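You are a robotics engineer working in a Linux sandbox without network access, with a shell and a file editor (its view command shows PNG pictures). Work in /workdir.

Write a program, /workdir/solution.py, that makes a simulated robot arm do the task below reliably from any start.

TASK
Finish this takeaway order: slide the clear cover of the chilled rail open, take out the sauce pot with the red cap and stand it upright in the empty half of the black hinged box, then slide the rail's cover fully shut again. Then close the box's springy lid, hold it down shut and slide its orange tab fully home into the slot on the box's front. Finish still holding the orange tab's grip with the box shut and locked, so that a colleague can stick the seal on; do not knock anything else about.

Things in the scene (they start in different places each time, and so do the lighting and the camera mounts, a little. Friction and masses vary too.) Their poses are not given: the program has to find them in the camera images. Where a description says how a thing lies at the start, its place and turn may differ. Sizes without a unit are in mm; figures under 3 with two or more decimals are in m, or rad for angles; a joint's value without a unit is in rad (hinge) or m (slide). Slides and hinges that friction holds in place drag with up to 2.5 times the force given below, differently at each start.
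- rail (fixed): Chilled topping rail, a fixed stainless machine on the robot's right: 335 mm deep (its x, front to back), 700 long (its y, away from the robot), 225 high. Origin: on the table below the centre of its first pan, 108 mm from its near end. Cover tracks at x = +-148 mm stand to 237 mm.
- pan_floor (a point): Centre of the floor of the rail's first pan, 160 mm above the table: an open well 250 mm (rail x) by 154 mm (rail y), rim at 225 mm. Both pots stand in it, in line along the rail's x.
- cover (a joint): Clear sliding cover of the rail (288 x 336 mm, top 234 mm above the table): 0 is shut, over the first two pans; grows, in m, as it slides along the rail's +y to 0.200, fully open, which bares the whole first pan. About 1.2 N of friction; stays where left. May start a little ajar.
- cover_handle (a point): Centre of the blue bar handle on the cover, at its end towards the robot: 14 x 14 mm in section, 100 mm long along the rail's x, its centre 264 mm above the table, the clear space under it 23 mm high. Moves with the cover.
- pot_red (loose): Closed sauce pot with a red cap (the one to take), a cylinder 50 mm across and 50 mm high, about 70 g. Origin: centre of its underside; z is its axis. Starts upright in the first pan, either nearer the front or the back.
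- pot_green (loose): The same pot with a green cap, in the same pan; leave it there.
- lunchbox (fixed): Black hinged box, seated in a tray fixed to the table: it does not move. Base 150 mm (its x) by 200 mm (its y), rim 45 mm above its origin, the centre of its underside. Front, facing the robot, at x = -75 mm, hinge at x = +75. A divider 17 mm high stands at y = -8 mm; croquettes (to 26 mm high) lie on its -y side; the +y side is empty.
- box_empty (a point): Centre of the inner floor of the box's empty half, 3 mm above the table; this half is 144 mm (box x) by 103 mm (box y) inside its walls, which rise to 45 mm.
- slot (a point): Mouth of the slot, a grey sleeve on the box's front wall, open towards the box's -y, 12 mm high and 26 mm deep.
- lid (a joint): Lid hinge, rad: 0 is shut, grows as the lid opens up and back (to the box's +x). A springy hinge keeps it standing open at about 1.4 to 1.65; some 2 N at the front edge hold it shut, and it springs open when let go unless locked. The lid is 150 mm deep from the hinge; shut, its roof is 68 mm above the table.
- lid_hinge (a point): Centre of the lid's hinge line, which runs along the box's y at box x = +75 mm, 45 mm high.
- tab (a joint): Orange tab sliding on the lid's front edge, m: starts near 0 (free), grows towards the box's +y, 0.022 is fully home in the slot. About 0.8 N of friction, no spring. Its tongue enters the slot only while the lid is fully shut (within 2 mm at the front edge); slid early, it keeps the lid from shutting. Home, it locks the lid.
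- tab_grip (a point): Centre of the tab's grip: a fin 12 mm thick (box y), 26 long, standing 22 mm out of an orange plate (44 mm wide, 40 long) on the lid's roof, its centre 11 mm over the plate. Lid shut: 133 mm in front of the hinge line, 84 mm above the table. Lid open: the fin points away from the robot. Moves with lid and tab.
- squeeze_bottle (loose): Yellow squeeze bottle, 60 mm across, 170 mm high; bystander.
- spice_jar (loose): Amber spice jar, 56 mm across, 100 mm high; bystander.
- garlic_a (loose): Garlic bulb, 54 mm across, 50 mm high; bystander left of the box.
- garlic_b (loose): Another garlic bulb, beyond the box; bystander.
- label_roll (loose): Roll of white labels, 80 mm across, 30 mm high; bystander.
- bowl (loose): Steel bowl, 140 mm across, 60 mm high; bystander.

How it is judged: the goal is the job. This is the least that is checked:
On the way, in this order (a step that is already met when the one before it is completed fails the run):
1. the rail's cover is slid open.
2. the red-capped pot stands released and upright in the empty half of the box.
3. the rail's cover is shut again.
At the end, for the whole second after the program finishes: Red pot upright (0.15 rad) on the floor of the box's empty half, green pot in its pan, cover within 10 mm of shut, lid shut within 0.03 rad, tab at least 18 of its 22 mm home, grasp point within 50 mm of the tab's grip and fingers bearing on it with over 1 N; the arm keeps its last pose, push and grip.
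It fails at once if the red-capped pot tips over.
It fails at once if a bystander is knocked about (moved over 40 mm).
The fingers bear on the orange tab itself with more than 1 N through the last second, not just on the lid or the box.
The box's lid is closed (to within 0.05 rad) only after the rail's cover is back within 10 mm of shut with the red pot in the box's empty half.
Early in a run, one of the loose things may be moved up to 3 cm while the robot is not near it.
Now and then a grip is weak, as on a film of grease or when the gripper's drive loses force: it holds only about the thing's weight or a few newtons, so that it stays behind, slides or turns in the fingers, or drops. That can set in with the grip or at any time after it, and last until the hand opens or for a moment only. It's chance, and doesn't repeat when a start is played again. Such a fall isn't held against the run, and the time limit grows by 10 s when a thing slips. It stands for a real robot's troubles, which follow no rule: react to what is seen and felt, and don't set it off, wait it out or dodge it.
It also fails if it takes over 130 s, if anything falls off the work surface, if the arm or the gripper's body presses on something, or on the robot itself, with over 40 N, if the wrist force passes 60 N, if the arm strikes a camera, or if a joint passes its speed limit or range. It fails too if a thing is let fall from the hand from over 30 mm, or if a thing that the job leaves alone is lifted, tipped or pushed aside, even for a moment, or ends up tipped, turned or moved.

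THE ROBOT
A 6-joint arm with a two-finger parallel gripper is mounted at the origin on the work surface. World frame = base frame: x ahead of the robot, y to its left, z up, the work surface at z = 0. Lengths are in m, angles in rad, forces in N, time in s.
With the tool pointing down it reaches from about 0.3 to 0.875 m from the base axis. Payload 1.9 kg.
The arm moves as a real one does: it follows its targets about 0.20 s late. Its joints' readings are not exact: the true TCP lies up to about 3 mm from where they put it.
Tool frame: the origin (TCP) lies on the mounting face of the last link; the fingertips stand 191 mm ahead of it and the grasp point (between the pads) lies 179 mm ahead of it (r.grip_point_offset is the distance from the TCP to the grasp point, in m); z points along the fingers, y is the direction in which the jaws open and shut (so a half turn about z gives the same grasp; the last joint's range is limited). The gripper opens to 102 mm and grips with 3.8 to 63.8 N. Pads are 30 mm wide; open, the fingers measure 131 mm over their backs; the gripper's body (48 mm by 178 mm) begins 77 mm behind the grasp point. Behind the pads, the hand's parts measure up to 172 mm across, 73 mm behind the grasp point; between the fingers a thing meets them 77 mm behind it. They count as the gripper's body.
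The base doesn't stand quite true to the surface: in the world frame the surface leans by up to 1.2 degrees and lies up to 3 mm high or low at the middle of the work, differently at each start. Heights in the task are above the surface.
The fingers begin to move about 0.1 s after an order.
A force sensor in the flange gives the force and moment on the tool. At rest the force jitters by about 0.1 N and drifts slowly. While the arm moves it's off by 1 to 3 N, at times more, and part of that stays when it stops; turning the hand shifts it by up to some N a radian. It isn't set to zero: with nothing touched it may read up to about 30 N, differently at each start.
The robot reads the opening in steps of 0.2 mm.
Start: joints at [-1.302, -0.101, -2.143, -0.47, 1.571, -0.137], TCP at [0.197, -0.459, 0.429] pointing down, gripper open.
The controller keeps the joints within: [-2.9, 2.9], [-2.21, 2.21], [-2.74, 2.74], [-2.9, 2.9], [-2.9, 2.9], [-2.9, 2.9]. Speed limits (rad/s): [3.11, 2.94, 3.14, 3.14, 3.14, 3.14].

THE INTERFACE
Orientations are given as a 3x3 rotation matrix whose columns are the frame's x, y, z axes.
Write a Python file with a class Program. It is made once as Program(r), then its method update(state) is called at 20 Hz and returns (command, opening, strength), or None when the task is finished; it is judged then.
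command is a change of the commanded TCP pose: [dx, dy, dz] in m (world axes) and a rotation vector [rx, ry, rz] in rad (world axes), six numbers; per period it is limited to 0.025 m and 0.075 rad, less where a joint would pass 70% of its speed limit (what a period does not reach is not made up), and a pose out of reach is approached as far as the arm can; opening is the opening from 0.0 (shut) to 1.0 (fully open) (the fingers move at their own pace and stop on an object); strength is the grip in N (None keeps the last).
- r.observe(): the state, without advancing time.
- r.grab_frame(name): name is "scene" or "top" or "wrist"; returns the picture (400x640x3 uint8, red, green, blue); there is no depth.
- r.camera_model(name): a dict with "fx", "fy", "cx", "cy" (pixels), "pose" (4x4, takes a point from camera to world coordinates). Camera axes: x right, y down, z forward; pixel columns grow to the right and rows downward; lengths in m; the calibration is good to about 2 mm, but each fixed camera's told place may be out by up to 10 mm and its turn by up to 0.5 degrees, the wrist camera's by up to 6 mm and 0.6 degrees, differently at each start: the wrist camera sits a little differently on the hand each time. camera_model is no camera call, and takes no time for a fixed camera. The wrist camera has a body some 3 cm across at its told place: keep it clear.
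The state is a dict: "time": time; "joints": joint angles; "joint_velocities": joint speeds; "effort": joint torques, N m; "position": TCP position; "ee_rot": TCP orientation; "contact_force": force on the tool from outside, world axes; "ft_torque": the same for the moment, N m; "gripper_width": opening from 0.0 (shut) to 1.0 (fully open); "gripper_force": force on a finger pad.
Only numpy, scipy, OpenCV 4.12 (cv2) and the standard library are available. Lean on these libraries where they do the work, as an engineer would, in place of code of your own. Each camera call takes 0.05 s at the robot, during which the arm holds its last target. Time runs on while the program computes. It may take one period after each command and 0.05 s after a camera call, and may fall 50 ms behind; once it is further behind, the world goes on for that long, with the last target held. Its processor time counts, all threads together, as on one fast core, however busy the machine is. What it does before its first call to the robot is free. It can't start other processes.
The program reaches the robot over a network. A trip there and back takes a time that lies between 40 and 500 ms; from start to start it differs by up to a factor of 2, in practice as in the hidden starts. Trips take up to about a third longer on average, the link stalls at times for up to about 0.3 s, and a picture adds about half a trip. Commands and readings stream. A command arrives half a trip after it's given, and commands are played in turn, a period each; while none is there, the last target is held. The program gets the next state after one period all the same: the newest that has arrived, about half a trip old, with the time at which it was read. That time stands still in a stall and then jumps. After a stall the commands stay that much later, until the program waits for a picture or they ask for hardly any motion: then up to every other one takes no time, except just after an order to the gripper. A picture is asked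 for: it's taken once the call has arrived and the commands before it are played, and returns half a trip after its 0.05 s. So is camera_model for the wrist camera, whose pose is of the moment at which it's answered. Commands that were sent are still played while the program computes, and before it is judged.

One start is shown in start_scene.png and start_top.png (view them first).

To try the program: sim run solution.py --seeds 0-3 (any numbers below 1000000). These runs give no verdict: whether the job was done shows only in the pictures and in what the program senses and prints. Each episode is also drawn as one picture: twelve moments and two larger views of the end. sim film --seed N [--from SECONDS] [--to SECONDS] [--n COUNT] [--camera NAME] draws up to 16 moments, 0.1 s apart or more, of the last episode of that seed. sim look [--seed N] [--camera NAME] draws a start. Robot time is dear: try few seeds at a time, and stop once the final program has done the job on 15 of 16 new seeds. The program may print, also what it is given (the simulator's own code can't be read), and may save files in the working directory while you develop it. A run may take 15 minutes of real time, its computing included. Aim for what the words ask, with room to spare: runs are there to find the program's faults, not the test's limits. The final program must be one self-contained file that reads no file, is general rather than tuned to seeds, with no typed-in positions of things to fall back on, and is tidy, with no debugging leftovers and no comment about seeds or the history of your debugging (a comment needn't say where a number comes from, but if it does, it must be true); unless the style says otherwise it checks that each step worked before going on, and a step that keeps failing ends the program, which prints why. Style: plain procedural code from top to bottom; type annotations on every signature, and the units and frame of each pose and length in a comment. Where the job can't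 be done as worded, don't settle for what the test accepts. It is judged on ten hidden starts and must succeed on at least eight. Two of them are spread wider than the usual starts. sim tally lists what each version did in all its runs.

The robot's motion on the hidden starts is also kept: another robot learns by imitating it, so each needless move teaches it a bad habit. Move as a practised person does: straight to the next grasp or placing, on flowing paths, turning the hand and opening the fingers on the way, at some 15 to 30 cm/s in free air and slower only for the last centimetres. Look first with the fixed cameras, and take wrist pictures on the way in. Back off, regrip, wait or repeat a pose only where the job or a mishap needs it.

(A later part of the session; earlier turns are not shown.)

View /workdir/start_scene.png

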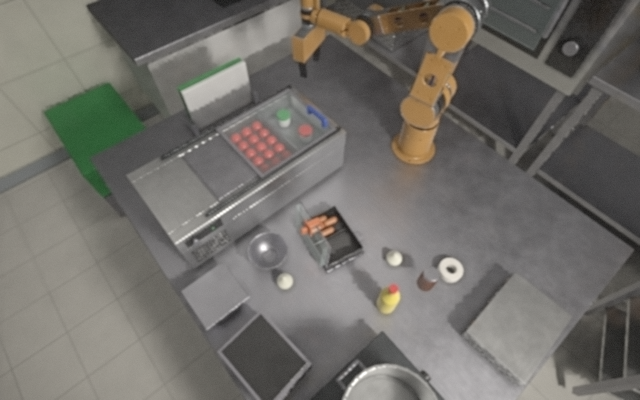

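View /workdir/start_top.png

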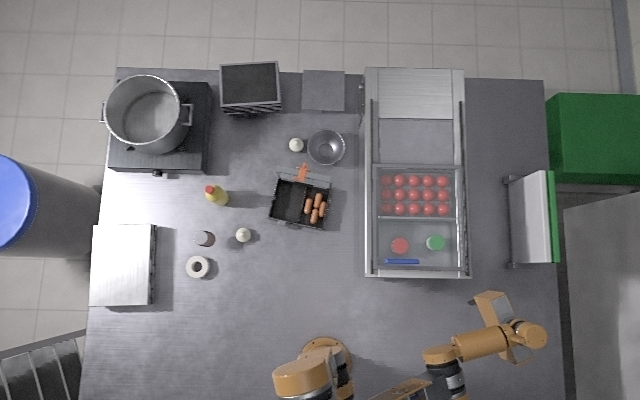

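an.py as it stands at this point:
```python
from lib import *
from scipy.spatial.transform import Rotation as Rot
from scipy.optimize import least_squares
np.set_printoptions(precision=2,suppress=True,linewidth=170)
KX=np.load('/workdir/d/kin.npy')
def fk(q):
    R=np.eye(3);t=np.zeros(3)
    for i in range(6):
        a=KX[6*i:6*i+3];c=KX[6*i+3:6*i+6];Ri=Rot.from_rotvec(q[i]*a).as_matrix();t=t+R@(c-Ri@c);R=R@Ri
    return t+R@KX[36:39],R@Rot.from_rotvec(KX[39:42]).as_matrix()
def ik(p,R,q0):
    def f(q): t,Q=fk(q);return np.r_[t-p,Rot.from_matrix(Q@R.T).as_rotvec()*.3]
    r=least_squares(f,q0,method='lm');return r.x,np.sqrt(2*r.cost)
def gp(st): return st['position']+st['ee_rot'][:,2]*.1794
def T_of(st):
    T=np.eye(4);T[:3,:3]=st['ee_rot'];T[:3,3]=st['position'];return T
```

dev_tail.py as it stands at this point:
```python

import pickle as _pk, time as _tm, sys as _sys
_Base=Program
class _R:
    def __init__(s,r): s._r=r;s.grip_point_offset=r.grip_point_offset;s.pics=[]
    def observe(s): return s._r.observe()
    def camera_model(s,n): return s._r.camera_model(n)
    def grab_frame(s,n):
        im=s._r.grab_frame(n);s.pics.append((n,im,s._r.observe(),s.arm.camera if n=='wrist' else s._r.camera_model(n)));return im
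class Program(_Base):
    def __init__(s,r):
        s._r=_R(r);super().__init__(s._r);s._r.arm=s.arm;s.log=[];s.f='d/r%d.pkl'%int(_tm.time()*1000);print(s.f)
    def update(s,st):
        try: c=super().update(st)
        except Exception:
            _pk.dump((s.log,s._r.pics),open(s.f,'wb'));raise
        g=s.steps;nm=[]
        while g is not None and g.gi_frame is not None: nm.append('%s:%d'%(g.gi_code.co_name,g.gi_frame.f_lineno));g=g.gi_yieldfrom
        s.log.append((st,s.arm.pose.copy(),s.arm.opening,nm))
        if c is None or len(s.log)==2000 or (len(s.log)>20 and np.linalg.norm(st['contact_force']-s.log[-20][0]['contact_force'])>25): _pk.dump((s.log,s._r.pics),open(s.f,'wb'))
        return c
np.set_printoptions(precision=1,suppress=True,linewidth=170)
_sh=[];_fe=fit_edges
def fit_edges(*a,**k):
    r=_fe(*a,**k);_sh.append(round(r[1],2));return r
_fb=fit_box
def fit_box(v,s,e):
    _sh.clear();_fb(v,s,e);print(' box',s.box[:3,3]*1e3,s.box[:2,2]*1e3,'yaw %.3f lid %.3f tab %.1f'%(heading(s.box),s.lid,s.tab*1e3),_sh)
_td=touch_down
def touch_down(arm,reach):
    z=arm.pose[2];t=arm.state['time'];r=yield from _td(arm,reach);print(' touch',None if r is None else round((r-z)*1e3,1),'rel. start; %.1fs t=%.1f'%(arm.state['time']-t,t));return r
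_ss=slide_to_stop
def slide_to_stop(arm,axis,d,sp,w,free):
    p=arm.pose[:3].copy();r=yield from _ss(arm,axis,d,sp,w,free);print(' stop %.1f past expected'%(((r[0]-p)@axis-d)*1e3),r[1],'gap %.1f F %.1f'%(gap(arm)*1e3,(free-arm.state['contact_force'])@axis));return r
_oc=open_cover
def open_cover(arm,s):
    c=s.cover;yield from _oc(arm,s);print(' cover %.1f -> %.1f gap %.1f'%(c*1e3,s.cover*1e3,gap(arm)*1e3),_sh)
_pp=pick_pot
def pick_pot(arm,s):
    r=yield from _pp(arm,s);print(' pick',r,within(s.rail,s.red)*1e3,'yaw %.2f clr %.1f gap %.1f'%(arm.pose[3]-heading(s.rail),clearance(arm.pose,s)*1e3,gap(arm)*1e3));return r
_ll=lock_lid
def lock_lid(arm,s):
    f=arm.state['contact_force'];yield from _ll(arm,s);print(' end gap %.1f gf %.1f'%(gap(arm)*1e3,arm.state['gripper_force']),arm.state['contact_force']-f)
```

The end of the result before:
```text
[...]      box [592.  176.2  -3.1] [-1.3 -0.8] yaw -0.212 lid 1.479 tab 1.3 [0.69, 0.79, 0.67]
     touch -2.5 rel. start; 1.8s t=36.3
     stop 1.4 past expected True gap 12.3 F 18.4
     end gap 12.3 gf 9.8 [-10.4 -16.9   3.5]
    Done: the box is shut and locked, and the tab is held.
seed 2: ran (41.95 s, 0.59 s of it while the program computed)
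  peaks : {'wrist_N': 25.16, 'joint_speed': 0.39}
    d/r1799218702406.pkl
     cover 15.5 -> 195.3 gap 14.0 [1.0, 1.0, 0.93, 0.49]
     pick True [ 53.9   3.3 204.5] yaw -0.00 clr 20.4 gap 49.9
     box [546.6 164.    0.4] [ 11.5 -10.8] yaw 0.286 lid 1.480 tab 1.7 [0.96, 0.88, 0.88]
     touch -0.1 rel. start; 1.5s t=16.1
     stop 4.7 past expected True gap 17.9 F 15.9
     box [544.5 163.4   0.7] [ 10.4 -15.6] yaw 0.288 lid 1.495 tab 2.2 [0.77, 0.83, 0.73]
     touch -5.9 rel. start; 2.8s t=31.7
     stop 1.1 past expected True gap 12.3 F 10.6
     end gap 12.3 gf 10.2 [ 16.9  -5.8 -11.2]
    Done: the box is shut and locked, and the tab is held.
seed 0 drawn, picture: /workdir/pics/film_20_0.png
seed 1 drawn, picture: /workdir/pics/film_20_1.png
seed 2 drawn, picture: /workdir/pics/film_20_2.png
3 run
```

View /workdir/pics/film_20_0.png

```bash
cd /workdir; sed -i "s/s.f='d\/r%d.pkl'%int(_tm.time()\*1000)/s.f='d\/r%d_%d.pkl'%(int(_tm.time()),int(abs(r.camera_model('top')['pose'][0,3])*1e5))/" dev_tail.py; cat > tl.py <<'E'
from an import *
import sys
log,pics=pickle.load(open(sys.argv[1],'rb'))
last=None
for st,p,o,nm in log:
    k=[n.split(':')[0] for n in nm[1:]]+[nm[-2] if len(nm)>1 else '']
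    if k!=last: print('%.2f'%st['time'],k,gp(st)*1e3,st['contact_force'],'gap %.1f gf %.1f'%(st['gripper_width']*102,st['gripper_force']));last=k
if len(sys.argv)>2:
  for st,p,o,nm in log[-int(sys.argv[2])::2]: print('%.2f'%st['time'],nm[-1:],p[:3]*1e3,(gp(st)-p[:3])*1e3,st['contact_force'],'gap %.1f gf %.1f'%(st['gripper_width']*102,st['gripper_force']))
E
python3 tl.py d/r1799218702406.pkl 150
```

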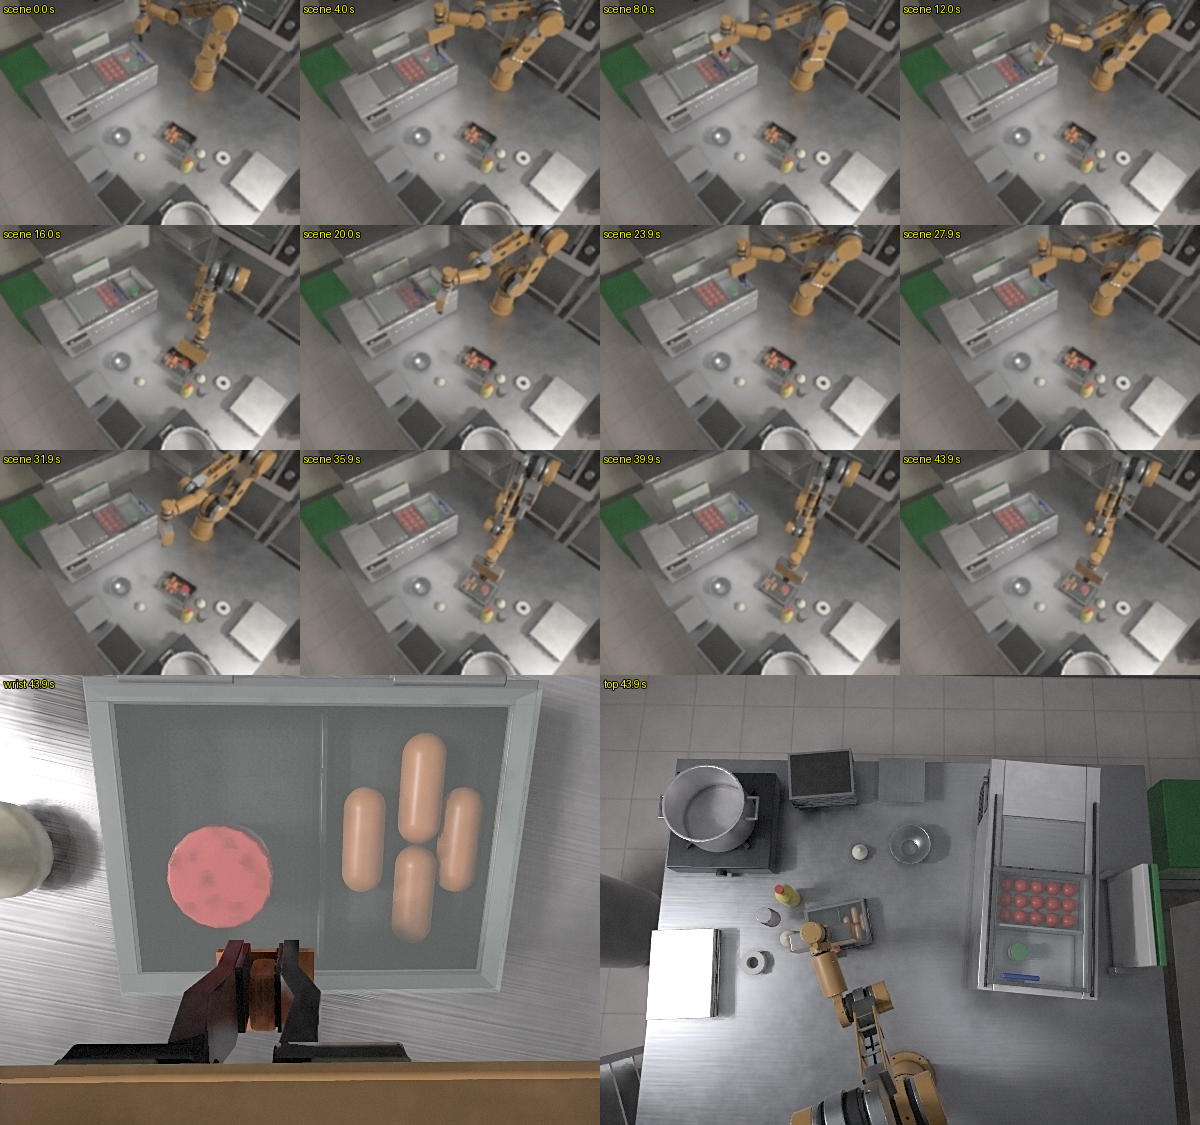

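```text
0.00 ['approach_handle', 'move', 'approach_handle:662'] [ 197.26 -458.93  249.39] [ 0.69 -5.38 -2.32] gap 102.0 gf 0.0
3.16 ['approach_handle', 'look', 'hold', 'look:628'] [ 369.23 -330.51  325.81] [-0.21 -7.   -2.38] gap 44.9 gf 0.0
3.33 ['approach_handle', 'move', 'approach_handle:673'] [ 402.87 -304.88  330.41] [-1.56 -5.86 -3.08] gap 44.9 gf 0.0
4.78 ['open_cover', 'open_cover', 'grip', 'open_cover:687'] [ 433.46 -286.3   307.69] [-1.09 -6.29 -1.39] gap 44.9 gf 0.0
5.37 ['open_cover', 'open_cover', 'move', 'open_cover:688'] [ 436.32 -288.11  262.79] [-4.27 -3.16  3.94] gap 14.0 gf 8.0
6.70 ['open_cover', 'open_cover', 'settle', 'open_cover:690'] [ 560.25 -278.78  260.72] [-6.35 -5.56 -2.58] gap 14.0 gf 8.0
7.50 ['open_cover', 'open_cover', 'release', 'hold', 'release:577'] [ 621.4  -274.16  259.78] [ -4.75  -6.85 -14.78] gap 14.0 gf 8.0
7.72 ['bring_pot', 'pick_pot', 'pick_pot', 'move', 'pick_pot:746'] [ 621.86 -274.11  259.97] [ -4.4   -7.25 -16.53] gap 14.0 gf 8.0
8.90 ['bring_pot', 'pick_pot', 'pick_pot', 'look', 'hold', 'look:628'] [ 554.29 -314.16  311.89] [-2.04 -5.71 -1.88] gap 44.9 gf 0.0
9.18 ['bring_pot', 'pick_pot', 'pick_pot', 'move', 'pick_pot:757'] [ 503.22 -342.78  315.29] [-1.4  -3.84 -0.34] gap 44.9 gf 0.0
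10.92 ['bring_pot', 'pick_pot', 'pick_pot', 'grip', 'pick_pot:759'] [ 480.1  -388.74  231.12] [-1.09 -3.31 -0.24] gap 70.0 gf 0.0
11.51 ['bring_pot', 'place_pot', 'move', 'place_pot:778'] [ 481.34 -403.18  195.91] [-1.34 -3.48  0.54] gap 49.9 gf 8.0
14.57 ['bring_pot', 'place_pot', 'look', 'hold', 'look:628'] [514.56 122.85 285.3 ] [ 0.73  0.93 -1.49] gap 49.9 gf 8.0
14.81 ['bring_pot', 'place_pot', 'move', 'place_pot:789'] [517.72 182.04 282.16] [ 1.44  1.95 -1.43] gap 49.9 gf 8.0
17.07 ['bring_pot', 'place_pot', 'touch_down', 'touch_down', 'touch_down:952'] [584.13 223.16  63.34] [ 1.18  1.44 -2.45] gap 49.9 gf 8.0
18.27 ['bring_pot', 'place_pot', 'release', 'hold', 'release:577'] [587.19 222.77  37.98] [2.18 0.59 6.45] gap 49.9 gf 8.0
18.48 ['shut_cover', 'move', 'shut_cover:826'] [587.3  222.79  37.87] [-0.88  0.52  9.22] gap 49.9 gf 8.0
21.90 ['shut_cover', 'grip', 'shut_cover:830'] [ 620.22 -266.54  293.47] [-2.18 -7.39 -1.85] gap 64.0 gf 0.0
22.57 ['shut_cover', 'slide_to_stop', 'slide_to_stop', 'move', 'slide_to_stop:614'] [ 621.67 -274.19  262.43] [-2.54 -4.19  0.51] gap 14.0 gf 8.0
24.05 ['shut_cover', 'slide_to_stop', 'slide_to_stop', 'settle', 'slide_to_stop:617'] [ 460.6  -286.37  265.03] [ 0.31  2.72 10.43] gap 14.3 gf 8.0
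26.05 ['shut_cover', 'slide_to_stop', 'slide_to_stop', 'move', 'slide_to_stop:622'] [ 428.29 -289.19  264.94] [ 1.66 -0.26 12.66] gap 14.3 gf 8.0
26.25 ['shut_cover', 'slide_to_stop', 'slide_to_stop', 'settle', 'slide_to_stop:617'] [ 428.29 -289.2   264.94] [ 1.56 -0.26 12.45] gap 14.3 gf 8.0
28.30 ['shut_cover', 'slide_to_stop', 'slide_to_stop', 'move', 'slide_to_stop:622'] [ 425.4  -289.42  264.99] [ 1.28  0.31 12.52] gap 14.3 gf 8.0
28.57 ['shut_cover', 'slide_to_stop', 'slide_to_stop', 'settle', 'slide_to_stop:617'] [ 425.4  -289.42  264.99] [ 1.33  0.14 12.52] gap 14.3 gf 8.0
30.57 ['shut_cover', 'release', 'hold', 'release:577'] [ 423.   -289.57  265.05] [11.81 -4.54  6.51] gap 14.3 gf 8.0
30.73 ['close_lid', 'move', 'close_lid:852'] [ 423.   -289.57  265.05] [11.86 -4.38  6.55] gap 14.3 gf 8.0
33.22 ['close_lid', 'look', 'hold', 'look:628'] [599.07 102.63 278.89] [ 3.47 -0.39 -1.46] gap 44.9 gf 0.0
33.48 ['close_lid', 'move', 'close_lid:863'] [621.83 154.41 273.96] [ 4.11  1.54 -2.81] gap 44.9 gf 0.0
36.33 ['close_lid', 'press_lid', 'touch_down', 'touch_down', 'touch_down:952'] [560.9  183.5  133.86] [3.06 0.89 0.11] gap 22.9 gf 0.9
38.17 ['lock_lid', 'lock_lid', 'grip', 'lock_lid:879'] [538.03 187.58  84.87] [-2.53  1.96  5.46] gap 22.9 gf 3.6
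38.73 ['lock_lid', 'lock_lid', 'slide_to_stop', 'slide_to_stop', 'move', 'slide_to_stop:614'] [538.26 188.4   84.93] [-0.37  2.45  4.92] gap 12.1 gf 12.5
39.62 ['lock_lid', 'lock_lid', 'slide_to_stop', 'slide_to_stop', 'settle', 'slide_to_stop:617'] [538.81 189.77  85.9 ] [ 0.74  0.07 -1.44] gap 12.1 gf 11.5
40.27 ['lock_lid', 'lock_lid', 'slide_to_stop', 'slide_to_stop', 'move', 'slide_to_stop:622'] [543.   209.28  85.38] [-3.68 -5.93  1.2 ] gap 12.1 gf 11.5
40.50 ['lock_lid', 'lock_lid', 'slide_to_stop', 'slide_to_stop', 'settle', 'slide_to_stop:617'] [543.03 209.4   85.33] [-4.96 -6.59  2.17] gap 12.1 gf 11.0
42.51 ['lock_lid', 'lock_lid', 'move', 'lock_lid:885'] [543.25 210.65  84.79] [-12.75 -14.63   9.04] gap 12.3 gf 9.8
42.75 [''] [543.26 210.65  84.79] [-12.97 -14.95   8.96] gap 12.3 gf 9.8
35.30 ['move:554'] [612.81 172.34 183.53] [ 83.93 -17.58  32.59] [ 4.7   1.24 -2.38] gap 22.9 gf 0.0
35.40 ['move:554'] [596.29 175.76 173.05] [ 97.72 -21.17  35.81] [ 4.43  1.03 -2.27] gap 22.9 gf 0.0
35.50 ['move:554'] [581.3  178.84 160.4 ] [105.2  -22.91  44.35] [ 5.93 -0.13 -1.14] gap 22.9 gf 0.3
35.61 ['move:554'] [568.13 181.54 145.79] [102.84 -22.2   55.85] [ 5.06  0.33 -0.84] gap 22.9 gf 0.4
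35.71 ['move:554'] [557.03 183.8  129.58] [ 96.87 -20.52  69.67] [ 4.46 -0.63 -0.19] gap 22.9 gf 0.4
35.80 ['move:554'] [548.52 185.52 113.55] [ 89.09 -18.62  81.59] [ 4.69  0.75 -0.4 ] gap 22.9 gf 0.5
35.91 ['move:554'] [543.04 186.64 100.88] [ 75.73 -15.58  86.49] [3.83 0.87 0.7 ] gap 22.9 gf 0.6
36.00 ['move:554'] [539.98 187.28  92.9 ] [ 63.67 -12.93  85.56] [3.14 0.76 0.23] gap 22.9 gf 0.7
36.10 ['move:554'] [538.53 187.6   88.97] [49.91 -9.98 77.54] [3.37 0.93 0.1 ] gap 22.9 gf 0.7
36.17 ['move:554'] [538.12 187.69  87.87] [39.97 -7.86 68.36] [2.76 0.99 0.21] gap 22.9 gf 0.8
36.33 ['touch_down:602'] [538.1  187.69  87.81] [22.8  -4.2  46.05] [3.06 0.89 0.11] gap 22.9 gf 0.9
36.40 ['touch_down:602'] [538.1  187.69  87.81] [15.96 -2.85 34.34] [ 4.45  1.15 -0.47] gap 22.9 gf 0.8
36.50 ['touch_down:602'] [538.1  187.69  87.81] [ 9.28 -1.69 20.91] [ 5.52  1.45 -1.63] gap 22.9 gf 0.7
36.62 ['touch_down:602'] [538.1  187.69  87.81] [ 4.21 -0.92  9.61] [ 4.8   1.06 -0.9 ] gap 22.9 gf 0.7
36.71 ['touch_down:602'] [538.1  187.69  87.81] [ 2.46 -0.62  5.36] [ 5.36  0.84 -0.51] gap 22.9 gf 0.7
36.83 ['touch_down:602'] [538.1  187.69  87.77] [ 1.44 -0.43  2.8 ] [ 5.18  0.72 -0.94] gap 22.9 gf 0.7
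36.92 ['touch_down:602'] [538.1  187.69  87.17] [ 1.19 -0.36  2.77] [ 4.96  0.12 -0.48] gap 22.9 gf 0.7
37.01 ['touch_down:602'] [538.1  187.69  86.75] [ 0.98 -0.32  2.8 ] [ 5.2   0.35 -0.11] gap 22.9 gf 0.7
37.12 ['touch_down:602'] [538.1  187.69  86.32] [ 0.73 -0.28  2.8 ] [ 5.26  0.82 -0.58] gap 22.9 gf 0.7
37.22 ['touch_down:602'] [538.1  187.69  86.01] [ 0.55 -0.26  2.8 ] [ 5.53  0.67 -0.82] gap 22.9 gf 0.7
37.29 ['touch_down:602'] [538.1  187.69  85.86] [ 0.49 -0.25  2.8 ] [ 5.53  0.94 -0.45] gap 22.9 gf 0.7
37.42 ['touch_down:602'] [538.1  187.69  85.43] [ 0.4  -0.24  2.76] [ 5.52  1.31 -0.6 ] gap 22.9 gf 0.7
37.52 ['touch_down:602'] [538.1  187.69  84.83] [ 0.29 -0.24  2.8 ] [ 5.16  1.41 -0.55] gap 22.9 gf 0.8
37.59 ['touch_down:602'] [538.1  187.69  84.5 ] [ 0.24 -0.23  2.8 ] [ 4.69  1.66 -0.32] gap 22.9 gf 0.8
37.72 ['touch_down:602'] [538.1  187.69  83.96] [ 0.14 -0.23  2.78] [ 4.48  1.69 -0.55] gap 22.9 gf 0.8
37.81 ['touch_down:602'] [538.1  187.69  83.61] [ 0.1  -0.22  2.8 ] [3.81 1.69 0.09] gap 22.9 gf 0.9
37.92 ['touch_down:602'] [538.1  187.69  83.12] [ 0.02 -0.21  2.76] [2.43 2.14 0.25] gap 22.9 gf 1.0
38.02 ['touch_down:602'] [538.1  187.69  82.52] [-0.08 -0.2   2.8 ] [1.94 1.97 0.39] gap 22.9 gf 1.2
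38.12 ['touch_down:597'] [538.1  187.69  85.31] [-0.07 -0.15 -0.33] [-1.6   1.77  4.32] gap 22.9 gf 3.0
38.21 ['grip:566'] [538.1  187.69  85.31] [-0.07 -0.09 -0.54] [-3.35  1.52  6.52] gap 22.9 gf 4.2
38.30 ['grip:566'] [538.1  187.69  85.31] [-0.05  0.07 -0.68] [-4.59  1.89  8.08] gap 22.9 gf 5.0
38.42 ['grip:566'] [538.1  187.69  85.31] [-0.01  0.31 -0.9 ] [-6.43  2.01 10.59] gap 22.9 gf 6.2
38.51 ['grip:566'] [538.1  187.69  85.31] [ 0.03  0.55 -1.13] [-8.65  2.5  13.37] gap 22.9 gf 7.7
38.59 ['grip:566'] [538.1  187.69  85.31] [ 0.04  0.73 -1.27] [-8.98  2.91 14.96] gap 22.9 gf 8.4
38.73 ['move:554'] [538.12 187.76  85.31] [ 0.14  0.64 -0.38] [-0.37  2.45  4.92] gap 12.1 gf 12.5
38.77 ['move:554'] [538.33 188.74  85.32] [-0.11 -0.51 -0.19] [3.44 2.67 1.15] gap 12.1 gf 11.7
38.92 ['move:554'] [538.97 191.71  85.32] [-0.85 -3.81 -0.1 ] [ 7.41  1.52 -1.51] gap 12.1 gf 11.1
38.92 ['move:554'] [539.92 196.15  85.32] [-1.81 -8.25 -0.1 ] [ 7.41  1.52 -1.51] gap 12.1 gf 11.1
38.92 ['move:554'] [540.88 200.61  85.33] [ -2.77 -12.71  -0.11] [ 7.41  1.52 -1.51] gap 12.1 gf 11.1
39.21 ['move:554'] [541.76 204.68  85.33] [ -3.68 -17.23   0.11] [ 7.55  1.73 -3.08] gap 12.1 gf 10.5
39.33 ['move:554'] [542.52 208.22  85.34] [ -4.4  -20.75   0.16] [ 5.93  1.79 -2.59] gap 12.1 gf 10.6
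39.37 ['move:554'] [543.   210.43  85.34] [ -4.88 -22.96   0.15] [ 5.69  1.47 -2.38] gap 12.1 gf 10.6
39.45 ['move:554'] [543.14 211.12  85.34] [ -4.98 -23.61   0.18] [ 3.47  1.69 -1.93] gap 12.1 gf 10.7
39.62 ['settle:534'] [543.15 211.16  85.34] [ -4.34 -21.39   0.56] [ 0.74  0.07 -1.44] gap 12.1 gf 11.5
39.67 ['settle:534'] [543.15 211.16  85.34] [ -3.86 -19.21   0.59] [-0.18  0.45 -1.38] gap 12.1 gf 11.8
39.82 ['settle:534'] [543.15 211.16  85.34] [ -2.49 -12.87   0.51] [ 0.16  0.6  -1.26] gap 12.1 gf 12.2
39.85 ['settle:534'] [543.15 211.16  85.34] [ -2.17 -11.4    0.5 ] [ 0.15  0.22 -1.46] gap 12.1 gf 12.3
39.99 ['settle:534'] [543.15 211.16  85.34] [-0.95 -5.82  0.49] [ 1.39  0.15 -1.94] gap 12.1 gf 12.5
40.12 ['settle:534'] [543.15 211.16  85.34] [-0.2  -2.35  0.45] [ 0.29 -2.32 -1.47] gap 12.1 gf 13.4
40.23 ['settle:534'] [543.15 211.16  85.34] [-0.17 -1.94  0.1 ] [-3.03 -5.31  0.82] gap 12.1 gf 11.9
40.32 ['move:554'] [543.39 212.27  85.34] [-0.38 -2.94  0.02] [-4.48 -6.27  1.81] gap 12.1 gf 11.4
40.42 ['move:554'] [543.76 213.96  85.34] [-0.73 -4.57  0.  ] [-5.05 -6.36  1.81] gap 12.1 gf 11.1
40.50 ['settle:534'] [543.78 214.09  85.34] [-0.76 -4.69 -0.01] [-4.96 -6.59  2.17] gap 12.1 gf 11.0
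40.62 ['settle:534'] [543.78 214.09  85.34] [-0.76 -4.69 -0.02] [-5.   -6.44  2.23] gap 12.1 gf 11.0
40.67 ['settle:534'] [543.78 214.09  85.34] [-0.75 -4.69 -0.02] [-5.16 -6.52  2.15] gap 12.1 gf 11.0
40.83 ['settle:534'] [543.78 214.09  85.34] [-0.71 -4.43 -0.12] [-6.31 -8.21  2.83] gap 12.1 gf 10.4
40.92 ['settle:534'] [543.78 214.09  85.34] [-0.62 -3.92 -0.37] [ -9.64 -11.8    6.44] gap 12.1 gf 9.4
41.02 ['settle:534'] [543.78 214.09  85.34] [-0.57 -3.6  -0.51] [-11.76 -13.98   8.17] gap 12.3 gf 9.6
41.12 ['settle:534'] [543.78 214.09  85.34] [-0.54 -3.5  -0.54] [-12.24 -14.74   8.63] gap 12.3 gf 9.8
41.20 ['settle:534'] [543.78 214.09  85.34] [-0.54 -3.49 -0.55] [-12.53 -14.74   9.12] gap 12.3 gf 9.8
41.33 ['settle:534'] [543.78 214.09  85.34] [-0.53 -3.46 -0.55] [-12.82 -14.77   9.04] gap 12.3 gf 9.7
41.41 ['settle:534'] [543.78 214.09  85.34] [-0.53 -3.44 -0.55] [-12.65 -14.85   8.77] gap 12.3 gf 9.8
41.46 ['settle:534'] [543.78 214.09  85.34] [-0.53 -3.44 -0.55] [-12.82 -14.9    9.28] gap 12.3 gf 9.8
41.62 ['settle:534'] [543.78 214.09  85.34] [-0.53 -3.45 -0.55] [-12.89 -14.77   8.9 ] gap 12.3 gf 9.8
41.73 ['settle:534'] [543.78 214.09  85.34] [-0.53 -3.44 -0.55] [-12.8  -14.74   9.11] gap 12.3 gf 9.8
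41.83 ['settle:534'] [543.78 214.09  85.34] [-0.53 -3.44 -0.55] [-12.98 -14.89   8.95] gap 12.3 gf 9.8
41.92 ['settle:534'] [543.78 214.09  85.34] [-0.53 -3.44 -0.56] [-13.2  -14.58   8.97] gap 12.3 gf 9.8
42.02 ['settle:534'] [543.78 214.09  85.34] [-0.53 -3.44 -0.55] [-13.14 -14.71   8.9 ] gap 12.3 gf 9.8
42.12 ['settle:534'] [543.78 214.09  85.34] [-0.53 -3.45 -0.55] [-12.83 -14.95   9.09] gap 12.3 gf 9.8
42.23 ['settle:534'] [543.78 214.09  85.34] [-0.53 -3.44 -0.56] [-13.02 -14.88   9.01] gap 12.3 gf 9.8
42.32 ['settle:534'] [543.78 214.09  85.34] [-0.53 -3.45 -0.55] [-12.97 -14.76   8.99] gap 12.3 gf 9.8
42.42 ['settle:534'] [543.78 214.09  85.34] [-0.53 -3.44 -0.55] [-13.07 -14.7    8.92] gap 12.3 gf 9.8
42.51 ['move:554'] [543.73 213.82  85.34] [-0.47 -3.17 -0.55] [-12.75 -14.63   9.04] gap 12.3 gf 9.8
42.57 ['move:554'] [543.25 211.61  85.34] [ 0.   -0.96 -0.55] [-12.98 -14.83   9.2 ] gap 12.3 gf 9.8
42.72 ['move:554'] [543.02 210.54  85.34] [ 0.24  0.11 -0.55] [-12.85 -14.64   9.14] gap 12.3 gf 9.8
```

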